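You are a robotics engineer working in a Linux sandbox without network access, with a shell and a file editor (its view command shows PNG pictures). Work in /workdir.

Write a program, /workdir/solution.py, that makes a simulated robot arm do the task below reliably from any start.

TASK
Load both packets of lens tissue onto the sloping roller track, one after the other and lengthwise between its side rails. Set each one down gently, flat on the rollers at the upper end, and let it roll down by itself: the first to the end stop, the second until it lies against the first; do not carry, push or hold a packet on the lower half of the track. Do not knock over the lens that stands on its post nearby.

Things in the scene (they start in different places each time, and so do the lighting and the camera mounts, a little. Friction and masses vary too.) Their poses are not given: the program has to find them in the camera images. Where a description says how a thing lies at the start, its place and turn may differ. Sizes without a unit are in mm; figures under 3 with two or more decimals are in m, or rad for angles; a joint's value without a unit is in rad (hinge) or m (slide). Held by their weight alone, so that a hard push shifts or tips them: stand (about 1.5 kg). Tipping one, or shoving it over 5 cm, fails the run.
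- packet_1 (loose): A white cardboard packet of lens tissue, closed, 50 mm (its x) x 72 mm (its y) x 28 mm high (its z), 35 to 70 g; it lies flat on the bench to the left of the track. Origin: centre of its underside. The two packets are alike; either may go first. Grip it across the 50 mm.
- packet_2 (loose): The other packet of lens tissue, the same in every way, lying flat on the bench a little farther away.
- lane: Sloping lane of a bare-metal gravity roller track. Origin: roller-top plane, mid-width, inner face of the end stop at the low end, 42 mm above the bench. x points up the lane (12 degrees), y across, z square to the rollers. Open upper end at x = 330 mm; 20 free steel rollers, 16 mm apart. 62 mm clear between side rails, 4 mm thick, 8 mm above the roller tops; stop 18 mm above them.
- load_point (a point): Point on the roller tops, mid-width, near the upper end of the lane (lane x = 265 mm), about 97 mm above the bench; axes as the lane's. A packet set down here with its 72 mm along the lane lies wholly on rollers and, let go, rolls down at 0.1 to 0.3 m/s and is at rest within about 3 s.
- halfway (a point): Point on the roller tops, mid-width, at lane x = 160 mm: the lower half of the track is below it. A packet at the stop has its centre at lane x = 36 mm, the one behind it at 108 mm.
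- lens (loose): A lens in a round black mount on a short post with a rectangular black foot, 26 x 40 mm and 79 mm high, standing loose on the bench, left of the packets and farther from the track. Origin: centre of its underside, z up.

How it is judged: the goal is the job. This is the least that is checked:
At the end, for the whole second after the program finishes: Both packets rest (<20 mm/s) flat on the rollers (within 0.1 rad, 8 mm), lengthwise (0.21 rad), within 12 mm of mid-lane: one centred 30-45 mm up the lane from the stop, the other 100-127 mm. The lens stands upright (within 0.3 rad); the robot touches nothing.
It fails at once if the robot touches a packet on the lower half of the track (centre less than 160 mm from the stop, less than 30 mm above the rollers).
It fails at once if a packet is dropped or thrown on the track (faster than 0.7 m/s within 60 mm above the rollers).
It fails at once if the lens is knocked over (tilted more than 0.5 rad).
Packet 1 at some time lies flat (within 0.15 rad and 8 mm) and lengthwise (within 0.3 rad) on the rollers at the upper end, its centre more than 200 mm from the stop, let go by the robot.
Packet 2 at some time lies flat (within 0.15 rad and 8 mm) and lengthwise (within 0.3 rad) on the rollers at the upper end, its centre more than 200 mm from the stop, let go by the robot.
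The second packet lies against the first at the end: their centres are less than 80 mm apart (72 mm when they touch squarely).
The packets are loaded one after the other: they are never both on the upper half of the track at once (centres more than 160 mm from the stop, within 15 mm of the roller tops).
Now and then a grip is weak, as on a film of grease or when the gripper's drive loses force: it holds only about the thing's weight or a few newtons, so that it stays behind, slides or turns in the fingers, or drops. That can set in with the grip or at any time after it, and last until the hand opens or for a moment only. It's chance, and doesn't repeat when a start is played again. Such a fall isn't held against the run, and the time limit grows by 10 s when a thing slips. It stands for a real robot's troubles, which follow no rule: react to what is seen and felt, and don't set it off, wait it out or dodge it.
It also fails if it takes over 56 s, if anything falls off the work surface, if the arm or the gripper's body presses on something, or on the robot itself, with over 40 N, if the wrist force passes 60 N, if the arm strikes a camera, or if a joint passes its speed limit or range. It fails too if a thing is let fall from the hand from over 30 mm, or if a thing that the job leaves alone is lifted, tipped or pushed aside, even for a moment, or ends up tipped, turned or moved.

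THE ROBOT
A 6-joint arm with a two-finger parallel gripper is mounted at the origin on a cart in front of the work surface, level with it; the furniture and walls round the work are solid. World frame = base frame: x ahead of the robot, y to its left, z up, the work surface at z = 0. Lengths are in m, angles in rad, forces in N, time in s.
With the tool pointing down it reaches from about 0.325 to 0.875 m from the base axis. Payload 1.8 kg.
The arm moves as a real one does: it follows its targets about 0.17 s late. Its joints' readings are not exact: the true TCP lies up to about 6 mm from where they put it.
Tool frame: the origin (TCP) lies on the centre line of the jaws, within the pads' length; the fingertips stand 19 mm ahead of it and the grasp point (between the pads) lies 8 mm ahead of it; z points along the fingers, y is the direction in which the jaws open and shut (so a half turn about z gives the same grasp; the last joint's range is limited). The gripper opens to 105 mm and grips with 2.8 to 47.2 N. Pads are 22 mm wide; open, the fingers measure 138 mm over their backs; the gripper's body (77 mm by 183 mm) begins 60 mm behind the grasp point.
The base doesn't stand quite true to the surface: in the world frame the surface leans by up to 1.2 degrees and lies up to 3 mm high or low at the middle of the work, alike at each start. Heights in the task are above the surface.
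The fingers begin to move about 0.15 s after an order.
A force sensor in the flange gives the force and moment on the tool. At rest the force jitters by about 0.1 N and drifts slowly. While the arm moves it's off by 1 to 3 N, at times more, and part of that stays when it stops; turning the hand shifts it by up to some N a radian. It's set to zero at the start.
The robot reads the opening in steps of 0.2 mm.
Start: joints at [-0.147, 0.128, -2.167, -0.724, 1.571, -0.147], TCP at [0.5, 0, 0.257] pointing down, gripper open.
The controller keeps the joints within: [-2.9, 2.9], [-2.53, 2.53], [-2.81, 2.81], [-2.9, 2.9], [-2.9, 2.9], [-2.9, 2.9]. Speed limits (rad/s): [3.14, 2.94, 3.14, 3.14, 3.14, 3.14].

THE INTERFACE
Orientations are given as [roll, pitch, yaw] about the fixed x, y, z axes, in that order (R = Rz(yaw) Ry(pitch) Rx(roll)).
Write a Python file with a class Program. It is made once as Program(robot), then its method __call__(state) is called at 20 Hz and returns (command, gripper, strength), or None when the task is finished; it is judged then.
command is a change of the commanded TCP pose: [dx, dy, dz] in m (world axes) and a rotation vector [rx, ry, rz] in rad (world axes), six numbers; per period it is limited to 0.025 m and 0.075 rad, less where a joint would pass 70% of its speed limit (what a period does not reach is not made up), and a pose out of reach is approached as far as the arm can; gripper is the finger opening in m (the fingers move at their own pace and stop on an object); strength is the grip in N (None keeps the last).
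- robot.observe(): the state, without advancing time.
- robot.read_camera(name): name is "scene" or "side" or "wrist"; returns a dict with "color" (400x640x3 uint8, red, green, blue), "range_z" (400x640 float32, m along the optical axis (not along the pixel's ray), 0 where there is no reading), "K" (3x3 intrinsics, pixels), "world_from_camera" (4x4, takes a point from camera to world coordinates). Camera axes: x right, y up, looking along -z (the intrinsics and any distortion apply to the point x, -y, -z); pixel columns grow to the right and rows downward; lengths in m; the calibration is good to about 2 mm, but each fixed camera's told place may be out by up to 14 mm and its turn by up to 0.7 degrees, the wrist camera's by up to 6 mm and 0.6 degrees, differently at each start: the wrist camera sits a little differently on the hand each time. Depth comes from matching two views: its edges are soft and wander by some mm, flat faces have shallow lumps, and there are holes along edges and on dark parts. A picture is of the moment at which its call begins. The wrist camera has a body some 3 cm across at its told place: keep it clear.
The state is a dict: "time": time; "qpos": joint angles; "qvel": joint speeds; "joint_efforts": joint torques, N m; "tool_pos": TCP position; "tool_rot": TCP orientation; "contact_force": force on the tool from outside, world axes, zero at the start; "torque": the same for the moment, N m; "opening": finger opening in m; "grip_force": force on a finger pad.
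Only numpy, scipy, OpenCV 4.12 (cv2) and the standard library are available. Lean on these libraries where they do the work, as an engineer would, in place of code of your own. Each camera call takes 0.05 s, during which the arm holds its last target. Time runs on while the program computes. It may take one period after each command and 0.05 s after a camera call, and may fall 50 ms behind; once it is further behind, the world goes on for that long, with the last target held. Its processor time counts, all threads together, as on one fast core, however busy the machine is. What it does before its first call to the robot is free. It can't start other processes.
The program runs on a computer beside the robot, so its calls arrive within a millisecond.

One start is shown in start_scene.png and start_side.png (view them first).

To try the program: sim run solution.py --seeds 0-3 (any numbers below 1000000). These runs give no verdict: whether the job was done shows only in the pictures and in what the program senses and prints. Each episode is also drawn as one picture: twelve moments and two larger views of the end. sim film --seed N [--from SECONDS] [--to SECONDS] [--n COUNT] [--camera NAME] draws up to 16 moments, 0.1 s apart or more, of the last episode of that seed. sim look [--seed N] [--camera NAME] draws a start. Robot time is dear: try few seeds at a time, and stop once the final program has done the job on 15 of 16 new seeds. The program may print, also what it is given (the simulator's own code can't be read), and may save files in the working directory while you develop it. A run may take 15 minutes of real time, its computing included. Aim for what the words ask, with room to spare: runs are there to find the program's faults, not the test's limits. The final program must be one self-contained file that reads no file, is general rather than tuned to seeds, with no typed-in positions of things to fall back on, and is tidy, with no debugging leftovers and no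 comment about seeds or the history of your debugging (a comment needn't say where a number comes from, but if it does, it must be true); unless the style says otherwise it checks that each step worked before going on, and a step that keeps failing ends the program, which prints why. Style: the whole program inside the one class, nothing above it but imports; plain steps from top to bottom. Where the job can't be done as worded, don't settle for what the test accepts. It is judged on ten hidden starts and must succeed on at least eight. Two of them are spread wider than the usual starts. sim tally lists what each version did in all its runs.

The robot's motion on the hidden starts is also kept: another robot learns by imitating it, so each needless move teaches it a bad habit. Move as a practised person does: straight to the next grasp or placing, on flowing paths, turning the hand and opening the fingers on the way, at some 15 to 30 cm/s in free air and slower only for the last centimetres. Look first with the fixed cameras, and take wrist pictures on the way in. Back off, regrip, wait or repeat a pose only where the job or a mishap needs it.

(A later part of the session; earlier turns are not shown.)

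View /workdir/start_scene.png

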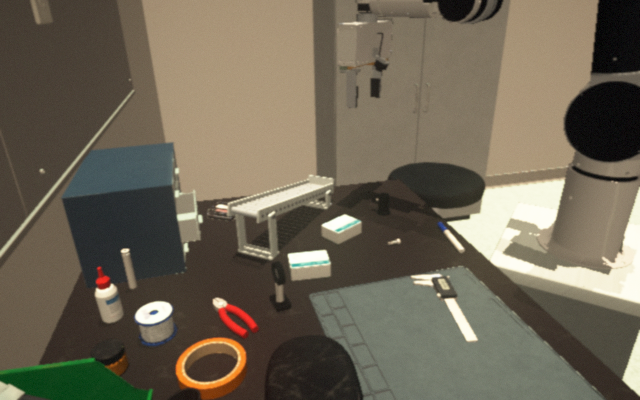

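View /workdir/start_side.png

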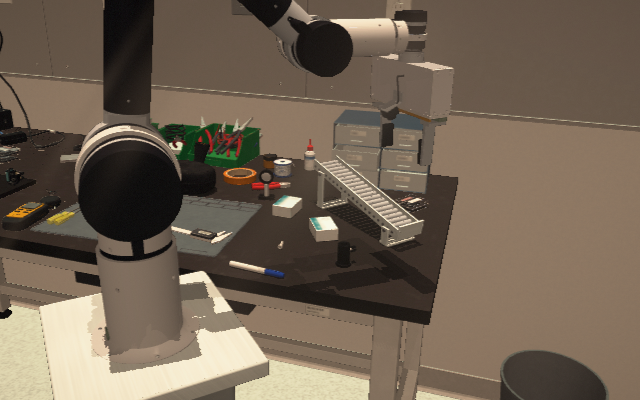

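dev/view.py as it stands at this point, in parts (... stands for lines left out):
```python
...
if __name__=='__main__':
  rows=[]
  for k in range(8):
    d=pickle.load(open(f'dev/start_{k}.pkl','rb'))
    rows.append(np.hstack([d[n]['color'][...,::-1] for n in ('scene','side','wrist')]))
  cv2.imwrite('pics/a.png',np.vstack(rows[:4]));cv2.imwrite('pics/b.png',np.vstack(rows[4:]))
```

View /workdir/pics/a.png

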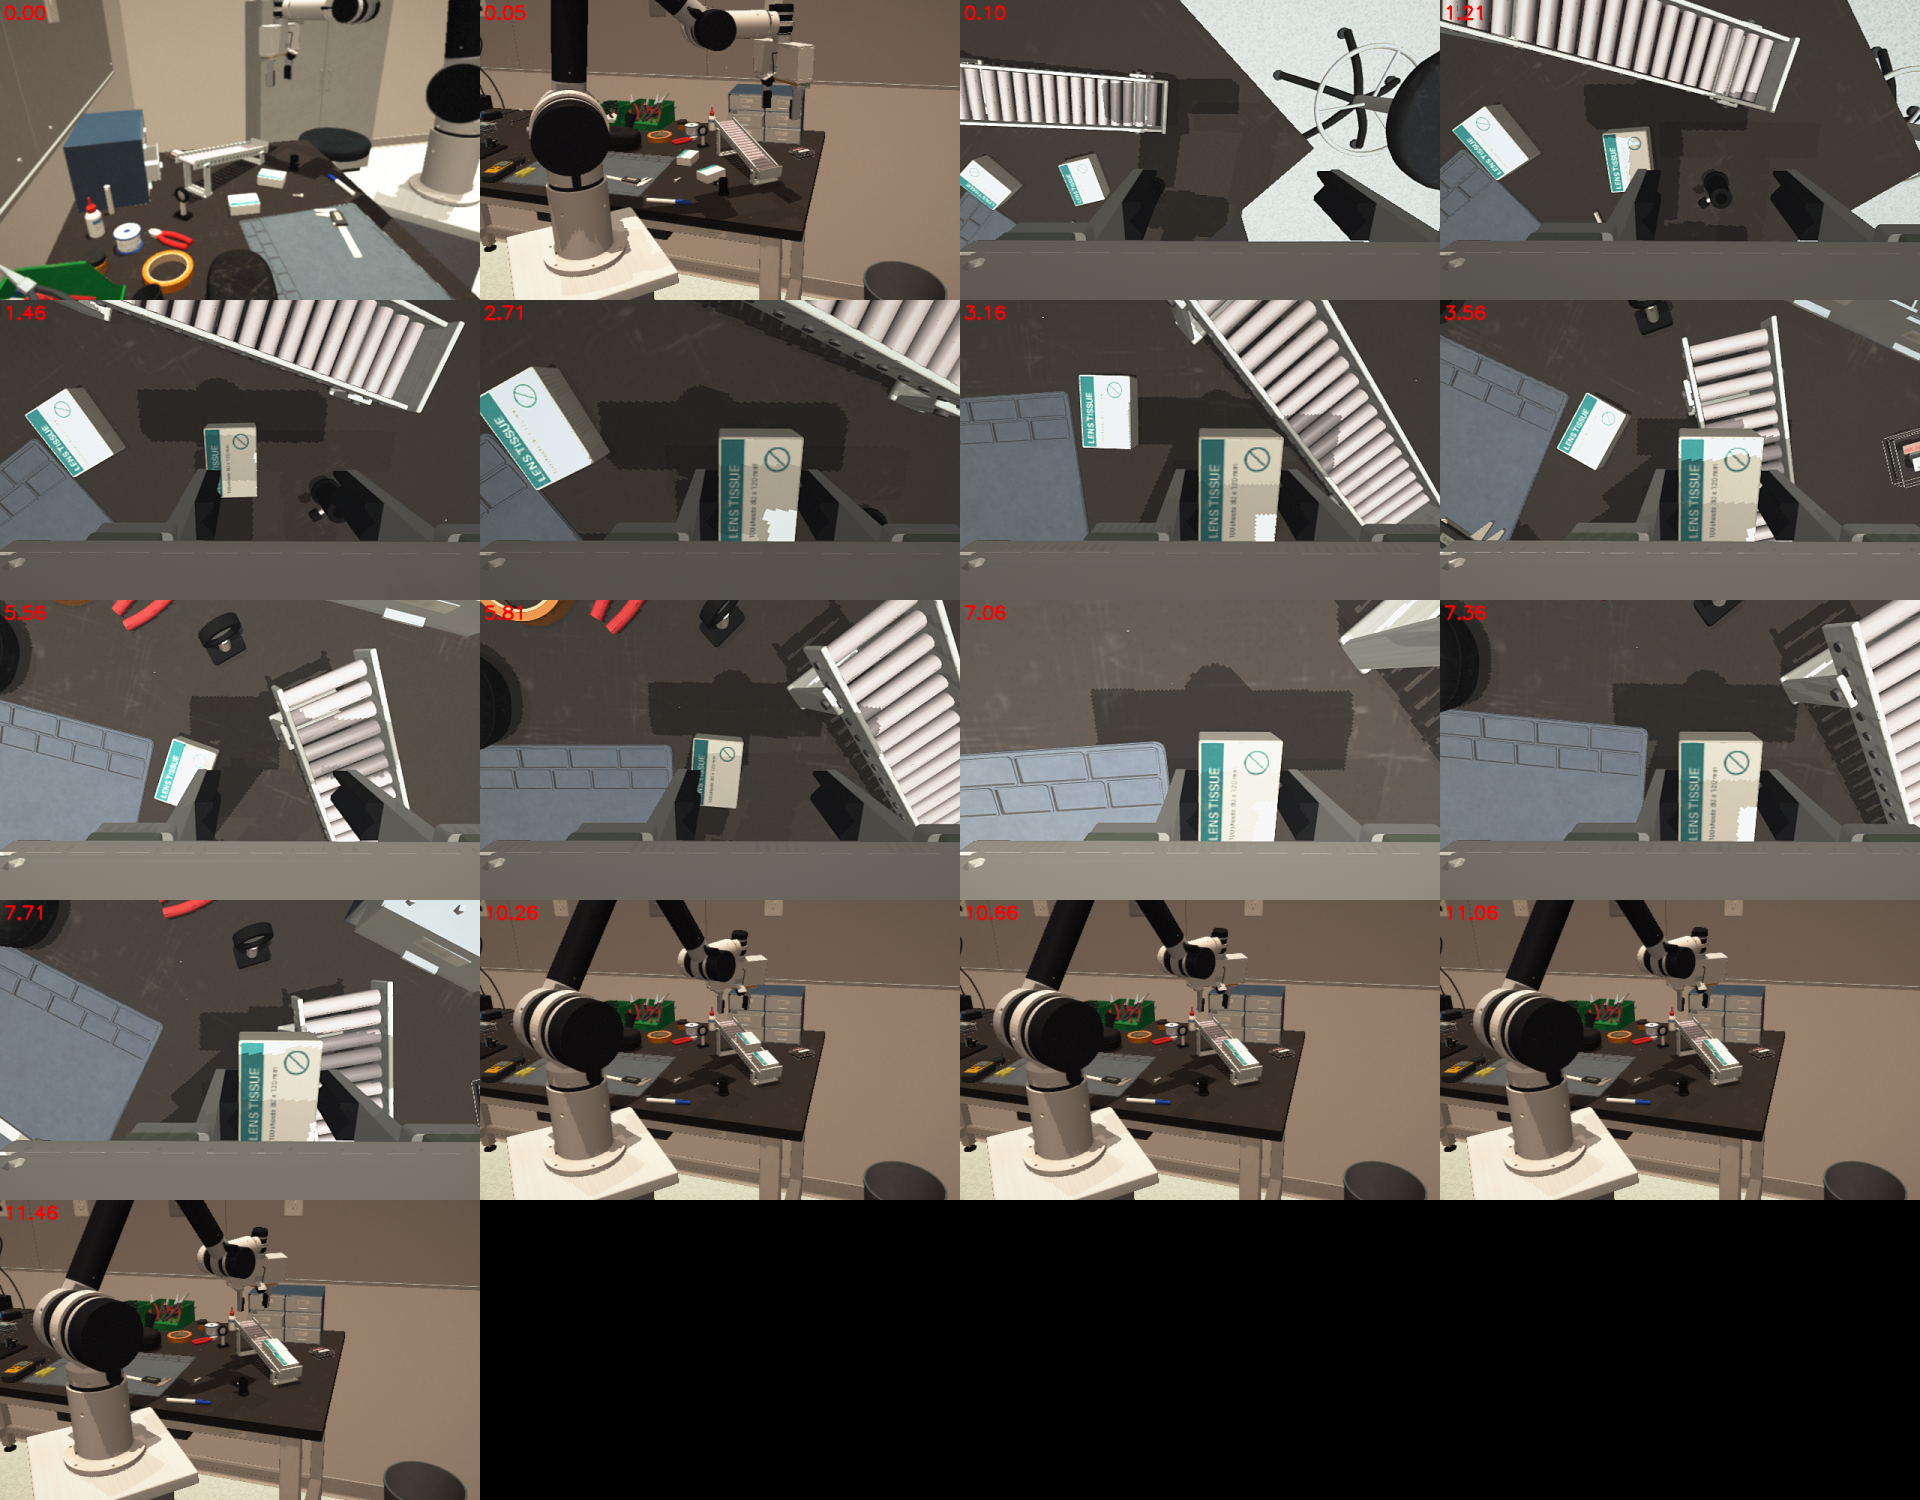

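```bash
cd /workdir; cat > dev/fir.py <<'E'
from show import *
np.set_printoptions(precision=3,suppress=True,linewidth=220)
X=[];Y=[];N=16
for k in (0,2,3,4,5):
    S=[e for e in load(k) if e[0]=='st'];t=np.array([e[1]['time'] for e in S]);
    print(k,'grip dips',[(round(e[1]['time'],2),round(e[1]['grip_force'],1)) for e in S if e[3]==0 and e[1]['opening']<.051 and e[1]['grip_force']<18][:30:3])
    S=S[1:];t=t[1:];g=np.round((t-t[0])/.05).astype(int)
    U=np.zeros((g[-1]+1,3));M=np.full((g[-1]+1,3),np.nan)
    for i,e in zip(g,S):U[i:]=e[2][:3,3];M[i]=e[1]['tool_pos']
    cyl=lambda P:np.c_[np.hypot(P[:,0],P[:,1]),np.arctan2(P[:,1],P[:,0])*.6,P[:,2]]
    U,M=cyl(U),cyl(M);dU=np.diff(U,axis=0,prepend=U[:1])
    for i in range(N+1,len(U)):
        if not np.isnan(M[i,0]):X.append(np.r_[dU[i-N:i][::-1].T.ravel(),1]);Y.append(U[i-1]-M[i])
X=np.array(X);Y=np.array(Y);W=np.linalg.solve(X.T@X+1e-5*np.eye(X.shape[1]),X.T@Y)
print('res',(X@W-Y).std(0)*1000,'const',W[-1]*1000)
for o in range(3):
    print('out',o);print(W[:-1,o].reshape(3,N))
np.save('dev/W.npy',W)
E
python3 dev/fir.py; cat > dev/row.py <<'E'
from off import *
from show import load
for k in (4,2,3):
    C=[e for e in load(k) if e[0]=='cam'];D={e[1]:e[3] for e in C[:3]};D['st']=C[0][2];p=Program(Rb(D));p.state=D['st'];p.survey();print(k)
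    for e in C[3:]:
        if e[1]!='side':continue
        D['side']=e[3];view=p.look('side');empty=p.empty_side
        x,y,z=cv2.split(p.inside(p.lane,view.points))
        new = view.valid & empty.valid & (empty.depth - view.depth > 0.025)
        new &= (abs(y) < 0.05) & (abs(z - 0.02) < 0.03) & (abs(x - .165) < 0.2)
        new = cv2.morphologyEx(new.astype(np.uint8), cv2.MORPH_OPEN, np.ones((3, 3), np.uint8)) > 0
        eye=(np.linalg.inv(p.lane)@view.camera)[:3,3];zt=np.percentile(z[new],70)
        s=(zt-eye[2])/(z[new]-eye[2]);xt=eye[0]+(x[new]-eye[0])*s
        print('%.2f'%e[2]['time'],new.sum(),np.percentile(x[new],[2,10,50,90,98])*1000,'%.1f'%(x[new].mean()*1000),'zt %.1f'%(zt*1000),np.percentile(xt,[2,10,50,90,98])*1000)
E
python3 dev/row.py
```

```text
0 grip dips []
2 grip dips []
3 grip dips [(2.51, 9.2), (2.66, 8.3), (2.86, 8.3), (3.01, 8.3), (3.16, 8.3), (3.36, 8.3), (3.51, 8.3), (3.71, 8.3), (3.86, 8.3), (4.01, 8.3)]
4 grip dips []
5 grip dips []
res [1.425 1.806 1.673] const [-1.114 -0.178 -1.476]
out 0
[[ 1.133  0.857  0.564  0.395  0.286  0.176  0.100 -0.001 -0.017 -0.011  0.035  0.063  0.062  0.026  0.024  0.025]
 [-0.038 -0.033 -0.004  0.033  0.014  0.058 -0.051 -0.109 -0.120 -0.070 -0.009  0.026  0.061  0.049  0.014 -0.017]
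 [-0.001  0.041  0.029  0.011 -0.021 -0.008 -0.060 -0.051 -0.013  0.019  0.016  0.011  0.010 -0.015 -0.028 -0.044]]
out 1
[[-0.090 -0.023  0.024 -0.002 -0.043 -0.023 -0.029  0.071 -0.022 -0.068 -0.059 -0.039 -0.009 -0.001  0.005 -0.000]
 [ 1.132  0.939  0.658  0.450  0.253  0.145  0.057  0.078  0.013 -0.020 -0.011  0.006  0.015  0.008  0.027  0.012]
 [ 0.087  0.038 -0.014 -0.046 -0.020 -0.037 -0.001  0.030 -0.020 -0.034 -0.023 -0.013  0.009 -0.010 -0.005 -0.035]]
out 2
[[ 0.105  0.006 -0.094 -0.086 -0.024  0.019 -0.002 -0.030 -0.032  0.004  0.061  0.085  0.064  0.012 -0.001 -0.008]
 [-0.035 -0.027  0.007  0.010  0.030  0.034 -0.044 -0.087 -0.100 -0.065  0.005  0.059  0.091  0.056 -0.007 -0.043]
 [ 1.110  1.019  0.780  0.530  0.277  0.108 -0.030 -0.068 -0.042 -0.020  0.000  0.032  0.039  0.011 -0.014 -0.030]]
4
9.26 906 [ -0.5   5.5  64.0 156.6 175.5] 76.3 zt 22.7 [ -5.6   3.2  61.0 149.2 167.6]
9.66 931 [ -1.6   3.3  58.5 123.2 150.4] 60.8 zt 24.2 [ -8.5  -0.1  55.0 119.4 135.3]
10.06 923 [ -3.0   2.3  57.6 118.4 145.7] 59.0 zt 25.3 [-10.1  -1.5  53.3 114.7 132.9]
10.46 976 [ -1.9   4.3  59.5 128.4 163.0] 64.4 zt 24.8 [ -9.1   0.0  57.9 125.6 144.9]
10.86 939 [ -0.8   4.6  56.5 120.7 152.7] 59.8 zt 25.9 [ -9.3  -0.8  53.2 117.0 135.1]
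11.26 935 [ -3.2   2.5  54.4 117.5 141.7] 57.4 zt 26.2 [-11.4  -2.6  51.5 114.0 130.1]
11.66 924 [ -1.3   3.3  52.8 116.7 139.6] 56.8 zt 26.3 [-11.3  -2.7  50.9 112.0 127.0]
12.06 933 [ -1.2   4.9  57.6 121.0 154.7] 61.0 zt 26.1 [ -9.3  -0.3  54.9 117.8 137.9]
12.46 925 [ -3.0   2.8  57.7 121.5 145.3] 60.0 zt 25.9 [ -9.8  -0.9  54.0 115.9 131.4]
12.86 896 [ -1.6   3.4  51.9 116.1 137.0] 56.4 zt 26.4 [-11.1  -2.3  49.0 111.5 127.0]
13.26 900 [ -2.6   4.2  56.9 118.7 145.9] 59.4 zt 24.0 [ -7.8   0.5  53.8 115.2 130.7]
13.66 922 [ -2.9   4.0  57.9 121.0 151.9] 60.5 zt 23.8 [ -8.8  -0.0  54.9 119.0 136.6]
14.06 868 [ -2.4   4.0  52.8 117.8 143.4] 57.2 zt 25.0 [ -9.4  -0.7  50.1 114.0 130.5]
14.46 890 [ -2.4   2.7  52.4 121.7 148.3] 57.9 zt 26.0 [-10.7  -2.7  49.2 116.6 134.6]
2
9.37 809 [  6.8  13.4  86.5 173.8 206.0] 92.1 zt 37.2 [ -2.5   9.2  78.6 170.4 188.2]
9.77 732 [  5.7  12.3  66.6 134.8 160.8] 70.4 zt 38.2 [ -4.4   6.4  64.0 129.1 146.4]
10.17 708 [  6.2  11.6  64.8 129.2 150.6] 68.1 zt 37.3 [ -2.6   7.3  62.7 124.2 140.1]
10.57 740 [  3.9   9.8  63.9 129.7 153.1] 67.4 zt 39.0 [ -6.1   4.3  61.1 126.3 140.4]
3
10.26 754 [ -2.2   3.2  72.0 160.8 187.4] 80.8 zt 40.0 [ -9.3   0.8  60.6 157.2 173.7]
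10.66 739 [ -1.1   5.3  60.4 123.9 151.0] 63.6 zt 40.7 [-10.0   0.1  57.5 123.0 142.2]
11.06 706 [ -0.5   5.0  57.6 120.2 143.6] 60.6 zt 41.0 [-10.3   0.2  54.6 116.4 132.4]
11.46 739 [ -2.3   2.7  57.4 124.5 145.4] 61.2 zt 41.8 [-10.8  -1.1  54.0 117.3 136.0]
```

```bash
cd /workdir; python3 - <<'E'
s=open('solution.py').read()
a=s.index('    def __init__'); b=s.index('    # ------------------------------------------------------------------ seeing')
new='''    def __init__(self, robot):
        self.robot = robot
        self.random = np.random.default_rng(0)
        self.camera_shift = np.zeros(3)
        self.bench = None
        self.packet = None        # pose of the packet that is being dealt with
        self.held = None          # its pose in the tool frame, while it is in the hand
        self.loaded = 0
        self.mishaps = 0
        self.opening = self.PACKET[1] + self.PLAY
        self.steps = self.job()

    def __call__(self, state):
        self.state = state
        try:
            return next(self.steps, None)
        except RuntimeError as reason:
            print(f"Stopped: {reason}.")
            return None

    # ------------------------------------------------------------------ the job

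    def job(self):
        self.survey()
        while True:
            if self.packet is None and self.waiting:
                self.packet, self.sighted = self.waiting.pop(0), False
                self.home = self.packet

            if self.packet is None:
                trouble = yield from self.see_them_settle()
                if not trouble:
                    print("Both packets lie at the stop.")
                    return
            elif (grip := self.choose_grip()) is None:
                trouble = yield from self.lay_ready()
            else:
                trouble = ((yield from self.pick(grip))
                           or (yield from self.check_track_is_free())
                           or (yield from self.load()))

            if trouble:
                yield from self.recover(trouble)

    def survey(self):
        """Finds the bench, the track, the packets and the things to keep clear of."""
        self.target = self.tool(self.state)
        scene, side, wrist = self.look("scene"), self.look("side"), self.look("wrist")
        self.correct_wrist_camera(wrist)
        for view in (scene, side, wrist):
            view.bench = self.fit_bench(view)
        self.bench, self.empty_side = wrist.bench, side

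        lanes = [lane for lane in map(self.find_lane, (scene, side)) if lane is not None]
        if not lanes:
            raise RuntimeError("the fixed cameras do not show the track")
        lane = np.mean(lanes, axis=0)
        self.lane, self.lane_doubt = self.lane_pose(lane[:2, 3], lane[:2, 0], self.bench), 0.025
        for _ in range(2):
            self.refine_lane(wrist)

        guesses = self.find_packets(scene)
        guesses += [guess for guess in self.find_packets(side)
                    if all(self.distance(guess, other) > 0.07 for other in guesses)]
        if len(guesses) < 2:
            raise RuntimeError("the fixed cameras do not show two packets")
        self.waiting = sorted(guesses[:2], key=lambda packet: self.distance(packet, self.target))
        self.refine_waiting(wrist)
        self.things = self.find_things(scene)

    def pick(self, grip):
        """Goes to the packet, aiming with the wrist camera on the way in, and grips it."""
        def aim():
            view = self.look("wrist")
            self.refine_waiting(view)
            seen = self.see_packet(view, self.packet)
            if seen is not None:
                self.packet, self.sighted, self.goal = seen, True, seen @ grip

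        def aim_last():
            aim()
            if not self.sighted:
                return "the packet is not where it was expected"
            if self.clearance([self.goal], self.opening)[0] < 0.001:
                return "the hand has less room than it seemed"

        width = abs(grip[:3, 1]) @ self.PACKET
        self.opening, self.goal = width + self.PLAY, self.packet @ grip
        among_things = self.height(self.target[:3, 3], self.bench) < 0.16
        trouble = yield from self.glide(leave=-0.02 * among_things * self.target[:3, 2],
                                        arrive=0.04 * self.goal[:3, 2], looks=[(0.12, aim), (0.06, aim_last)])
        if trouble:
            return trouble

        for _ in range(3):
            self.opening, firm = 0.0, 0
            for _ in range(14):
                yield self.order(self.target)
                firm = firm + 1 if self.state["grip_force"] > 0.7 * self.STRENGTH else 0
                if firm == 2:
                    break
            if abs(self.state["opening"] - width) > 0.008:
                yield from self.let_go(width)
                return "the fingers did not close on the packet's sides"
            if firm == 2:
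                self.held = np.linalg.inv(self.tool(self.state)) @ self.packet
                self.held[1, 3] = 0
                return None
            print("The grip feels weak: gripping again.")
            yield from self.let_go(width)
        return "the grip stays weak"

    def check_track_is_free(self):
        """Makes sure that the packet loaded before has left the upper half of the track."""
        if self.loaded == 0 or self.on_track(self.packet):
            return None
        if not self.reaches_upper_half(self.see_row(self.look("side"))):
            return None
        if not self.reaches_upper_half((yield from self.watch_track())):
            return None
        yield from self.let_go(self.PACKET[1])
        self.waiting.append(self.packet)
        return self.note_stuck_packet()

    def load(self):
        """Carries the held packet to the load point, sets it on the rollers and lets go."""
        def aim():
            view = self.look("wrist")
            before, seen = self.held, self.see_held(view)
            if seen is None:
                return "the packet has moved out of sight in the hand"
            self.held = seen
            self.refine_lane(view)
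            self.refine_waiting(view)
            self.goal = self.hand_above(self.seat(facing), self.lane[:3, 2])
            slid = abs(seen[2, 3] - before[2, 3]) > 0.003 or abs(seen[2, 0] - before[2, 0]) > 0.1
            if slid and abs(self.in_lane(self.target)[1]) > 0.06:
                return "the packet slides in the fingers"
            if not self.reachable(self.goal) or self.clearance([self.goal], self.state["opening"])[0] < 0.004:
                return "the fingers would meet the rails"

        facing = self.choose_facing(self.target, self.held)
        self.goal = self.hand_above(self.seat(facing), self.lane[:3, 2])
        lift = 0.025
        for _ in range(3):
            trouble = yield from self.glide(leave=lift * self.UP, arrive=-lift * self.lane[:3, 2], end_speed=0.015,
                                            looks=[(0.24, aim), (0.14, aim), (0.05, aim), (0.01, aim)])
            if trouble:
                return trouble
            yield from self.lower(self.seat(facing), self.lane[:3, 2])

            # Let go only if the packet is seen to lie flat on the rollers between the rails.
            trouble = aim()
            if trouble:
                return trouble
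            error = np.linalg.inv(self.seat(facing)) @ self.tool(self.state) @ self.held
            if abs(error[1, 3]) < 0.006 and error[2, 3] < 0.003 and error[2, 2] > np.cos(0.06):
                yield from self.let_go(self.PACKET[1])
                self.packet, self.loaded = None, self.loaded + 1
                return None
            print("The packet does not lie flat: setting it down again.")
            lift = 0.012
        return "the packet does not come to lie flat on the rollers"

    def see_them_settle(self):
        """Lifts the hand clear and watches until both packets lie still at the stop."""
        yield from self.back_out()
        row = yield from self.watch_track()
        if self.reaches_upper_half(row):
            return self.note_stuck_packet()
        if row is None or row[0] > 0.03 or abs(row[1] - row[0] - 2 * self.PACKET[0]) > 0.035:
            raise RuntimeError("the packets do not lie together at the stop, and may not be touched there")
        return None

    # ------------------------------------------------------------------ mishaps

    def recover(self, trouble):
        """Puts down what is still in the hand, and finds out where the packet lies."""
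        self.mishaps += 1
        if self.held is not None:
            yield from self.put_down(self.flat_on_bench(self.home, self.target @ self.held))
        if self.mishaps > self.MISHAPS:
            raise RuntimeError(f"too many mishaps, the last being that {trouble}")
        print(f"Looking again, because {trouble}.")

        self.opening = max(self.opening, self.PACKET[1] + self.PLAY)
        yield from self.back_out()
        row = yield from self.watch_track()
        if row and not self.reaches_upper_half(row) and row[1] - row[0] > (self.loaded + 0.5) * self.PACKET[0]:
            print("The packet has rolled down the track.")
            self.packet, self.loaded = None, self.loaded + 1
            return

        # Look from here, then from above the spot, then from either side of it.
        spot, away = self.packet[:3, 3], self.lane[:3, 1] * np.copysign(1, self.in_lane(self.packet)[1])
        for offset in (None, 0.0, 0.09, -0.15):
            if offset is not None:
                self.goal = self.pose([*(spot + offset * away)[:2], 0.21], self.axes(-self.UP, self.target[:3, 0]))
                yield from self.glide()
                yield from self.wait(0.2)
            found = self.search(self.look("wrist"), spot)
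            if found is not None:
                self.packet, self.sighted = self.with_print_side(found), True
                return
        raise RuntimeError("the packet cannot be found where the hand may take it")

    def note_stuck_packet(self):
        self.packet, self.loaded = self.seat(0.0), self.loaded - 1
        return "a packet has not rolled down"

    def lay_ready(self):
        """Moves a packet that lies on the wrong face, or too close to something, to where it first lay."""
        grip, place = self.choose_turn_over()
        trouble = yield from self.pick(grip)
        if trouble:
            return trouble
        yield from self.put_down(place)
        return "the packet had to be laid ready first"

    def put_down(self, place):
        self.goal = self.hand_above(place, self.UP)
        width = self.state["opening"]
        yield from self.glide(leave=0.005 * self.UP, arrive=-0.02 * self.UP, end_speed=0.015)
        if self.held is None:
            return
        yield from self.lower(place, self.UP)
        if self.distance(self.packet, place) > 0.028:
            raise RuntimeError("the packet cannot be put down on the bench")
        yield from self.let_go(width)

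    # ------------------------------------------------------------------ planning

    def seat(self, facing):
        """The pose of a packet that lies at the load point, facing up the lane or down it."""
        return self.lane @ self.pose([self.LOAD_X, 0, self.PACKET[2] / 2], self.turn("z", facing))

    def hand_above(self, place, up):
        """The pose of the hand that has the held packet just above the place."""
        return self.pose(0.003 * up) @ place @ np.linalg.inv(self.held)

    def flat_on_bench(self, spot, like):
        """The pose of a packet that rests on the bench at the spot, turned as nearly like the given one as can be."""
        up = self.unit([-self.bench[0], -self.bench[1], 1])
        level = self.pose([0, 0, 0], self.axes(up, spot[:3, 0]))
        place = min((level @ self.pose([0, 0, 0], turn) for turn in Rotation.create_group("O").as_matrix()),
                    key=lambda option: self.angle(option, like))
        place[:3, 3] = *spot[:2, 3], self.bench @ [*spot[:2, 3], 1] + abs(up @ place[:3, :3]) @ self.PACKET / 2
        return place

    def choose_facing(self, hand, held):
        return min((0.0, np.pi), key=lambda facing: self.swing(hand, self.seat(facing) @ np.linalg.inv(held)))

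    def choose_grip(self):
        """The plainest grip across the 50 mm that gives the hand room, leaning away from the track if need be."""
        if self.packet[2, 2] < 0.8:
            return None
        options = []
        for flip, pitch, roll in product((0, np.pi), np.radians(np.arange(-30, 31, 10)),
                                         np.radians(np.arange(-12, 13, 3))):
            tips = self.TIP_HEIGHT + 0.011 * abs(np.sin(pitch)) + 0.03 * abs(np.sin(roll)) - self.PACKET[2] / 2
            grip = (self.pose([0, 0, tips + 0.006], self.turn("xyz", [np.pi + roll, pitch, flip]))
                    @ self.pose([0, 0, 0.006 - self.TIP_Z]))
            hand, held = self.packet @ grip, np.linalg.inv(grip)
            swing = self.swing(self.target, hand) + self.swing(hand, self.seat(self.choose_facing(hand, held)) @ grip)
            if np.isfinite(swing):
                options.append((swing + 2 * abs(pitch) + 6 * abs(roll), grip))
        options.sort(key=lambda option: option[0])
        room = self.room_on_way_in([self.packet @ grip for _, grip in options], self.PACKET[1])
        for wanted in (0.008, 0.003):
            if np.any(room > wanted):
                return options[np.argmax(room > wanted)][1]
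        return None

    def choose_turn_over(self):
        """A grip and a place on the bench that together bring the printed face up, or a quarter turn nearer to it."""
        grips = []
        for jaws, lean in product(np.vstack([np.eye(3)[:2], -np.eye(3)[:2]]), np.radians(np.arange(0, 360, 22.5))):
            turn = self.axes(Rotation.from_rotvec(lean * jaws).apply(self.UP), np.cross(jaws, Rotation.from_rotvec(lean * jaws).apply(self.UP)))
            grip = self.pose(-0.02 * turn[:, 2], turn)
            hand = self.packet @ grip
            if (abs(hand[2, 1]) < 0.5 and np.isfinite(self.swing(self.target, hand))
                    and self.room_on_way_in([hand], abs(jaws) @ self.PACKET)[0] > 0.004):
                grips.append(grip)

        options = []
        for yaw, turn in product((0, np.pi / 4), Rotation.create_group("O").as_matrix()):
            spot = self.home @ self.pose([0, 0, 0], self.turn("z", yaw))
            place = self.flat_on_bench(spot, spot @ self.pose([0, 0, 0], turn))
            if place[2, 2] < self.packet[2, 2] - 0.5:
                continue
            for grip in grips:
                hand = self.packet @ grip
                swing = self.swing(self.target, hand) + self.swing(hand, place @ grip)
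                if np.isfinite(swing) and abs((place @ grip)[2, 1]) < 0.1:
                    options.append((swing + 2 * self.angle(hand, place @ grip) + hand[2, 2] - 20 * place[2, 2], grip, place))
        for _, grip, place in sorted(options, key=lambda option: option[0]):
            if self.room_on_way_in([place @ grip], abs(grip[:3, 1]) @ self.PACKET)[0] > 0.004:
                return grip, place
        raise RuntimeError("the packet lies where the hand cannot take it")

    def room_on_way_in(self, hands, width):
        hands = np.reshape(hands, (-1, 4, 4))
        return np.minimum(self.clearance(hands, width + self.PLAY),
                          self.clearance(hands @ self.pose([0, 0, -0.02]), width + self.PLAY))

    def reachable(self, hand):
        wrist = hand[:3, 3] - 0.25 * hand[:3, 2]
        return 0.33 < np.hypot(*wrist[:2]) < 0.87 and hand[2, 2] < -0.65 and abs(self.twist(hand)) < 2.5

    def swing(self, start, goal):
        """How far the last joint turns between two poses of the hand; infinite if the arm cannot go there."""
        swing = abs(self.twist(goal) - self.twist(start))
        return swing if self.reachable(goal) and swing < 2.8 else np.inf

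    @staticmethod
    def twist(hand):
        """The hand's turn about the vertical, from the direction in which the arm points."""
        return np.angle(complex(hand[1, 1], -hand[0, 1]) / complex(*hand[:2, 3]))

    def obstacles(self):
        """Balls that cover the track, the waiting packet and the other things, as rows of x, y, z and radius."""
        xs = np.arange(0, self.LANE_LENGTH + 0.001, 0.006)
        rails = list(product(xs, (-self.RAIL_Y, self.RAIL_Y), (self.RAIL_Z - 0.002, -0.016), [0.002]))
        rollers = list(product(xs[::2], (-0.015, 0.015), [-0.007], [0.007]))
        legs = [(x - drop * np.sin(self.SLOPE), y, -drop * np.cos(self.SLOPE), 0.009)
                for x, y in product(self.LEGS_X, (-0.034, 0.034))
                for drop in np.arange(0.012, self.STOP_HEIGHT + x * np.sin(self.SLOPE), 0.01)]
        block = list(product(np.linspace(-0.028, 0.028, 5), (-0.017, 0, 0.017), [0.004], [0.012]))
        groups = [(self.lane, np.array(rails + rollers + legs))] + [(pose, np.array(block)) for pose in self.waiting]
        balls = [np.c_[local[:, :3] @ pose[:3, :3].T + pose[:3, 3], local[:, 3]] for pose, local in groups]
        return np.vstack(balls + [self.things]).astype(np.float32)

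    def clearance(self, hands, opening, held=None):
        """For each pose of the hand, the least room that it, and any packet in it, has from the bench and obstacles."""
        finger = opening / 2 + 0.00825
        boxes = [(self.pose([0, finger, -0.0205]), [0.011, 0.00825, 0.0395]),
                 (self.pose([0, -finger, -0.0205]), [0.011, 0.00825, 0.0395]),
                 (self.pose([0, 0, -0.065]), [0.022, finger + 0.027, 0.005]),       # the fingers' carriages
                 (self.pose([0, 0, -0.120]), [0.022, 0.0915, 0.050]),               # the body
                 (self.pose([-0.038, 0, -0.076]), [0.018, 0.025, 0.024]),           # the block on its back
                 (self.pose(self.camera_place), [0.02, 0.02, 0.02])]
        if held is not None:
            boxes.append((held, self.PACKET / 2))
        hands, balls = np.reshape(hands, (-1, 4, 4)), self.obstacles()
        balls = balls[np.linalg.norm(balls[:, None, :3] - hands[::8, :3, 3], axis=2).min(axis=1, initial=1) < 0.2]
        room = np.full(len(hands), 0.05)
        for box, half in boxes:
            frames, half = (hands @ box).astype(np.float32), np.float32(half)
            outside = np.maximum(abs((balls[:, :3] - frames[:, None, :3, 3]) @ frames[:, :3, :3]) - half, 0)
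            from_balls = (np.sqrt(np.einsum("ijk,ijk->ij", outside, outside)) - balls[:, 3]).min(axis=1, initial=1)
            from_bench = self.height(frames[:, :3, 3], self.bench) - abs(frames[:, 2, :3]) @ half
            room = np.min([room, from_balls, from_bench + 0.002], axis=0)
        return room

    def arch(self, start, goal, leave, arrive, level, u):
        """Poses along a path: straight out (u from 0 to 1), over an arch (1 to 2), straight in (2 to 3)."""
        u = np.atleast_1d(u)[:, None]
        a, d = start[:3, 3] + leave, goal[:3, 3] - arrive
        bend = 0.28 * np.linalg.norm(d - a)
        b = a + bend * self.unit(leave) if leave.any() else a
        c = d - bend * self.unit(arrive) if arrive.any() else d
        b, c = (np.r_[point[:2], max(point[2], level)] for point in (b, c))
        t = np.clip(u - 1, 0, 1)
        poses = np.tile(np.eye(4), (len(u), 1, 1))
        poses[:, :3, 3] = ((1 - t) ** 3 * a + 3 * t * (1 - t) ** 2 * b + 3 * t ** 2 * (1 - t) * c + t ** 3 * d
                           - np.clip(1 - u, 0, 1) * leave + np.clip(u - 2, 0, 1) * arrive)
        share = np.clip(t / 0.9, 0, 1)
        turn = Rotation.from_matrix(goal[:3, :3] @ start[:3, :3].T).as_rotvec()
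        poses[:, :3, :3] = Rotation.from_rotvec(share ** 2 * (3 - 2 * share) * turn).as_matrix() @ start[:3, :3]
        return poses

    def arch_level(self, start, goal, leave, arrive):
        """The level of the lowest arch that passes everything with room to spare."""
        opening = self.opening if self.held is None else self.state["opening"]
        rooms = {}
        for level in min(start[2, 3], goal[2, 3]) + np.arange(0, 0.26, 0.025):
            poses = self.arch(start, goal, leave, arrive, level, np.linspace(1, 2, 17))
            room = self.clearance(poses, opening, self.held)
            rooms[level] = room.min()
            if room.min() >= min(0.018, room[0] - 0.001, room[-1] - 0.001):
                break
        return max(rooms, key=rooms.get)

    def timetable(self, poses, end_speed):
        """When to pass each pose, and how far it then is to the end."""
        steps = np.diff(poses[:, :3, 3], axis=0)
        turns = Rotation.from_matrix(poses[1:, :3, :3] @ poses[:-1, :3, :3].transpose(0, 2, 1)).magnitude()
        lengths = np.maximum(np.linalg.norm(steps, axis=1), 0.02 * turns + 1e-7)
        left = np.r_[np.cumsum(lengths[::-1])[::-1], 0]
        bends = np.linalg.norm(np.cross(steps[1:], steps[:-1]), axis=1) / (lengths[1:] * lengths[:-1])
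        radii = (lengths[1:] + lengths[:-1]) / 2 / (bends + 1e-9)
        speeds = np.min([np.r_[0, self.TURN_SPEED * lengths / (turns + 1e-9)],
                         np.r_[0, np.sqrt(self.ACCELERATION * radii), end_speed],
                         np.minimum(self.SPEED, end_speed + 4.5 * left)], axis=0)
        for i in range(len(lengths)):
            speeds[i + 1] = min(speeds[i + 1], np.sqrt(speeds[i] ** 2 + 2 * self.ACCELERATION * lengths[i]))
        for i in reversed(range(len(lengths))):
            speeds[i] = min(speeds[i], np.sqrt(speeds[i + 1] ** 2 + 2 * self.ACCELERATION * lengths[i]))
        return np.r_[0, np.cumsum(2 * lengths / (speeds[1:] + speeds[:-1]))], left

    # ------------------------------------------------------------------ moving

    def glide(self, leave=np.zeros(3), arrive=np.zeros(3), looks=(), end_speed=0.03):
        """Moves to self.goal along one flowing path. Returns what went wrong, or None.

        Each look is a distance from the end and a function to call there, which may shift self.goal.
        """
        start, goal = self.target, self.goal
        level = self.arch_level(start, goal, leave, arrive)
        us = np.linspace(0, 3, 91)
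        times, left = self.timetable(self.arch(start, goal, leave, arrive, level, us), end_speed)
        looks = [look for look in looks if look[0] < left[0] + 0.06]
        clock, looked = 0.0, False
        while clock < times[-1] or self.distance(goal, self.goal) > 0.0005:
            # A picture holds the target for a period; the steps before and after it make that up.
            due = bool(looks) and clock > 0.25 and np.interp(clock + 1.5 * self.PERIOD, times, left) <= looks[0][0]
            clock += self.PERIOD * (1 + 0.5 * due + 0.5 * looked)
            goal, before, looked = self.blend(goal, self.goal, 0.4), self.target, due
            yield self.order(self.arch(start, goal, leave, arrive, level, np.interp(clock, times, us))[0])

            heading = self.target[:3, 3] - before[:3, 3]
            if self.state["contact_force"] @ heading < -15 * np.linalg.norm(heading):
                yield from self.ease_off(0.004 * self.unit(self.state["contact_force"]))
                return "the hand ran into something"
            if self.held is not None and self.state["opening"] < abs(self.held[1, :3]) @ self.PACKET - 0.01:
                self.held = None
                return "the packet slipped out of the hand"
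            trouble = looks.pop(0)[1]() if due else None
            if trouble:
                return trouble
        return None

    def lower(self, place, up):
        """Lowers the held packet the last millimetres, until it is felt to rest or must be resting."""
        pushes = []
        for step in range(25):
            gap = (self.packet[:3, 3] - place[:3, 3]) @ up
            pushes.append(self.state["contact_force"] @ up)
            push = pushes[-1] - np.median(pushes[:5])
            if push > 3:
                yield from self.ease_off(-0.001 * up)
                return
            if gap < -0.002 or (push > 1.2 and gap < 0.002):
                return
            yield self.order(self.pose(-(0.0007 if step < 6 else 0.0003) * up) @ self.target)

    def let_go(self, width):
        self.opening, self.held = width + self.PLAY, None
        for step in range(20):
            yield self.order(self.target)
            if step >= 2 and self.state["opening"] > width + 0.002:
                return
        raise RuntimeError("the fingers do not open")

    def back_out(self):
        """Draws the open hand back from whatever it has just been at."""
        if self.packet is None or self.distance(self.packet, self.target) < 0.05 or self.clearance([self.target], self.opening)[0] < 0.015:
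            self.goal = self.pose(-0.06 * self.target[:3, 2]) @ self.target
            yield from self.glide(leave=-0.06 * self.target[:3, 2], end_speed=0.05)

    def watch_track(self):
        """Waits until nothing moves on the track. Returns the row that then lies on it."""
        view = self.look("side")
        for _ in range(14):
            yield from self.wait(0.3)
            before, view = view, self.look("side")
            changed = cv2.absdiff(cv2.blur(view.color, (3, 3)), cv2.blur(before.color, (3, 3))).max(axis=2) > 20
            if np.sum(changed & self.over_lane(view)) < 8:
                break
        return self.see_row(view)

    def ease_off(self, shift):
        """Brings the target back to where the hand really is, to take the pressure off."""
        pose = self.pose(self.state["tool_pos"] + shift, self.target[:3, :3])
        for _ in range(3):
            yield self.order(pose)

    def wait(self, seconds):
        for _ in range(round(seconds / self.PERIOD)):
            yield self.order(self.target)

    def order(self, pose):
        """The command that takes the arm's target to the pose, or as far as one period allows."""
        shift = pose[:3, 3] - self.target[:3, 3]
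        turn = Rotation.from_matrix(pose[:3, :3] @ self.target[:3, :3].T).as_rotvec()
        share = 1 / max(1, np.linalg.norm(shift) / 0.024, np.linalg.norm(turn) / 0.074)
        self.target = self.blend(self.target, pose, share)
        return np.r_[shift, turn] * share, self.opening, self.STRENGTH

'''
s=s[:a]+new+s[b:]
s=s.replace('''        self.state = state
        try:''','''        self.state = state
        if self.held is not None:
            self.packet = self.tool(state) @ self.held
        try:''')
s=s.replace("ATTEMPTS = 6","MISHAPS = 7               # how many are put right before giving up")
s=s.replace("packet's frame. The steps are generators that yield one command for each period.","packet's frame. The steps are generators that yield one command for each period and return what\n    went wrong, or None.")
a=s.index('    def see_row'); b=s.index('    def fit_face')
s=s[:a]+'''    def search(self, view, spot):
        """A stray packet near the spot that the hand may take, or None."""
        for blob in self.blobs(self.loose(view), 500, trim=5):
            centre = np.median(view.points[blob & view.valid], axis=0)
            found = self.see_packet(view, self.pose(centre)) if np.linalg.norm((centre - spot)[:2]) < 0.25 else None
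            if found is not None and not (self.on_track(found) and self.in_lane(found)[0] < self.HALFWAY_X + 0.015):
                return found
        return None

    def with_print_side(self, packet):
        """The packet's pose with z out of the printed face, going by which cameras see the teal band."""
        vote = 0.0
        for view in map(self.look, ("wrist", "scene", "side")):
            on_packet = view.valid & np.all(abs(self.inside(packet, view.points)) < self.PACKET / 2 + 0.015, axis=2)
            on_packet &= ~self.on_waiting(view)
            facing = packet[:3, 2] @ self.unit(view.camera[:3, 3] - packet[:3, 3])
            vote += facing * (1.0 if self.teal(view.color[on_packet]).sum() > max(15, 0.03 * on_packet.sum()) else -0.2)
        return packet if vote > 0 else packet @ self.pose([0, 0, 0], self.turn("x", np.pi))

    def see_row(self, view):
        """Where along the lane the packets on the track begin and end, or None if it is empty."""
        new = self.over_lane(view) & (self.empty_side.depth - view.depth > 0.025)
        new = cv2.morphologyEx(new.astype(np.uint8), cv2.MORPH_OPEN, np.ones((3, 3), np.uint8)) > 0
        if new.sum() < 80:
            return None
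        low, high = np.percentile(self.inside(self.lane, view.points)[new][:, 0], [10, 90])
        return low - (high - low) / 8, high + (high - low) / 8

    def over_lane(self, view):
        """The side camera's pixels that show the rollers or what lies on them."""
        middle = (self.lane @ [self.HALFWAY_X, 0, 0, 1])[:2]
        too_high = (self.empty_side.bench - self.bench) @ [*middle, 1]
        x, y, z = cv2.split(self.inside(self.pose(too_high * self.UP) @ self.lane, view.points))
        return (view.valid & (abs(y) < 0.04) & (abs(z - 0.025) < 0.035) & (abs(x - self.LANE_LENGTH / 2) < 0.19)
                & ~self.on_hand(view))

    def reaches_upper_half(self, row):
        return row is not None and row[1] > self.HALFWAY_X + self.PACKET[0] / 2

'''+s[b:]
s=s.replace('''        face = self.fit_face(view, near & self.loose(view), self.UP)''','''        face = self.fit_face(view, near & self.loose(view, guess), self.UP)''')
s=s.replace("normal, points, _ = face","normal, points = face").replace("its normal, points and colours","its normal and its points").replace(", view.color[patch & face]","")
s=s.replace('''    def loose(self, view):
        """The pixels that may belong to a packet: pale, raised, and neither on the hand nor on the track."""''','''    def loose(self, view, sought=None):
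        """The pixels that may show the packet sought: pale, raised, and not on the hand, track or other packet."""''')
s=s.replace('''        return self.pale(view) & (self.height(view.points, view.bench) > 0.01) & ~track & ~self.on_hand(view)
''','''        raised = self.height(view.points, view.bench) > 0.01
        return self.pale(view) & raised & ~track & ~self.on_hand(view) & ~self.on_waiting(view, sought)

    def on_waiting(self, view, sought=None):
        mask = np.zeros_like(view.valid)
        for packet in self.waiting:
            if packet is not sought:
                half = self.PACKET / 2 + 0.003
                mask |= cv2.inRange(self.inside(packet, view.points), -half, half) > 0
        return mask
''')
s=s.replace("return fingers | (z < -0.045)","return fingers | ((z < -0.045) & (abs(x) < 0.06) & (abs(y) < 0.11))")
s=s.replace('''    def blend(self''','''    def in_lane(self, pose):
        return (np.linalg.inv(self.lane) @ pose)[:3, 3]

    def on_track(self, packet):
        _, y, z = self.in_lane(packet)
        return abs(y) < 0.06 and z > 0

    def blend(self''')
s=s.replace('''    @staticmethod
    def distance(''','''    @staticmethod
    def turn(axes, angles):
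        return Rotation.from_euler(axes, angles).as_matrix()

    @staticmethod
    def distance(''')
s=s.replace('Rotation.from_euler("xyz", state["tool_rot"]).as_matrix()','self.turn("xyz", state["tool_rot"])').replace('Rotation.from_euler("z", angle, degrees=True).as_matrix()','self.turn("z", np.radians(angle))')
open('solution.py','w').write(s)
E
cat > dev/off3.py <<'E'
from off import *
from show import load
from scipy.spatial.transform import Rotation as Ro
W=np.load('dev/W.npy')
def simulate(U):
    cyl=lambda P:np.c_[np.hypot(P[:,0],P[:,1]),np.arctan2(P[:,1],P[:,0])*.6,P[:,2]]
    U=cyl(np.vstack([np.tile(U[0],(17,1)),U,np.tile(U[-1],(10,1))]));dU=np.diff(U,axis=0,prepend=U[:1])
    M=np.array([U[i-1]-np.r_[dU[i-16:i][::-1].T.ravel(),1]@W for i in range(17,len(U))])
    return np.c_[M[:,0]*np.cos(M[:,1]/.6),M[:,0]*np.sin(M[:,1]/.6),M[:,2]]
for k in range(8):
    D=pickle.load(open(f'dev/start_{k}.pkl','rb'));p=Program(Rb(D));p.state=D['st'];p.survey()
    while p.waiting:
        pk=p.packet=p.waiting.pop(0);t=time.process_time();g=p.choose_grip();t=time.process_time()-t;H=pk@g
        out='%d grip %s %.3f'%(k,Ro.from_matrix(g[:3,:3]).as_euler('xyz',degrees=True),t)
        us=np.linspace(0,3,91)
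        def go(a,b,lv,ar,es):
            t=time.process_time();L=p.arch_level(a,b,lv,ar);t=time.process_time()-t
            T,left=p.timetable(p.arch(a,b,lv,ar,L,us),es);P=p.arch(a,b,lv,ar,L,np.interp(np.arange(0,T[-1]+.05,.05),T,us));M=simulate(P[:,:3,3])
            v=np.linalg.norm(np.diff(P[:,:3,3],axis=0),axis=1)/.05
            return M,' | T %.2f len %.3f vmax %.2f peak %.3f cpu %.3f'%(T[-1],left[0],v.max(),P[:,2,3].max(),t)
        M,o=go(p.target,H,-.02*(p.target[2,3]<.16)*p.target[:3,2],.04*H[:3,2],.03);out+=o
        p.held=np.linalg.inv(g);p.state=dict(p.state,opening=.05)
        S=p.hand_above(p.seat(p.choose_facing(H,p.held)),p.lane[:3,2])
        M,o=go(H,S,.025*p.UP,-.025*p.lane[:3,2],.015);out+=o
        l=(M-S[:3,3])@p.lane[:3,:3];i=len(l)-np.argmax(l[::-1,2]>.007);out+=' lateral at rail %.1f room %.1f'%(l[i-1,1]*1000,p.clearance([S],.05)[0]*1000)
        print(out);p.target=S;p.held=None
for k in (4,2,3):
    C=[e for e in load(k) if e[0]=='cam'];D={e[1]:e[3] for e in C[:3]};D['st']=C[0][2];p=Program(Rb(D));p.state=D['st'];p.survey();before=None
    for e in C[3:]:
        if e[1]!='side':continue
        D['side']=e[3];D['st']=e[2];view=p.look('side')
        if before: 
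            df=cv2.absdiff(cv2.blur(view.color, (3, 3)), cv2.blur(before.color, (3, 3))).max(axis=2)[p.over_lane(view)]
            print(k,'%.2f'%e[2]['time'],np.array(p.see_row(view))*1000,(df>20).sum(),df.max())
        before=view
E
python3 dev/off3.py
```

```text
0 grip [-171.0  -20.0  180.0] 0.015 | T 2.57 len 0.372 vmax 0.26 peak 0.257 cpu 0.002 | T 1.70 len 0.278 vmax 0.27 peak 0.183 cpu 0.002 lateral at rail 1.5 room 7.6
0 grip [180.0   0.0 180.0] 0.018 | T 1.71 len 0.258 vmax 0.27 peak 0.176 cpu 0.002 | T 1.81 len 0.279 vmax 0.27 peak 0.179 cpu 0.010 lateral at rail -0.2 room 7.5
Traceback (most recent call last):
  File "/workdir/dev/off3.py", line 13, in <module>
    pk=p.packet=p.waiting.pop(0);t=time.process_time();g=p.choose_grip();t=time.process_time()-t;H=pk@g
                                                                                                   ~~^~
ValueError: matmul: Input operand 1 does not have enough dimensions (has 0, gufunc core with signature (n?,k),(k,m?)->(n?,m?) requires 1)
```

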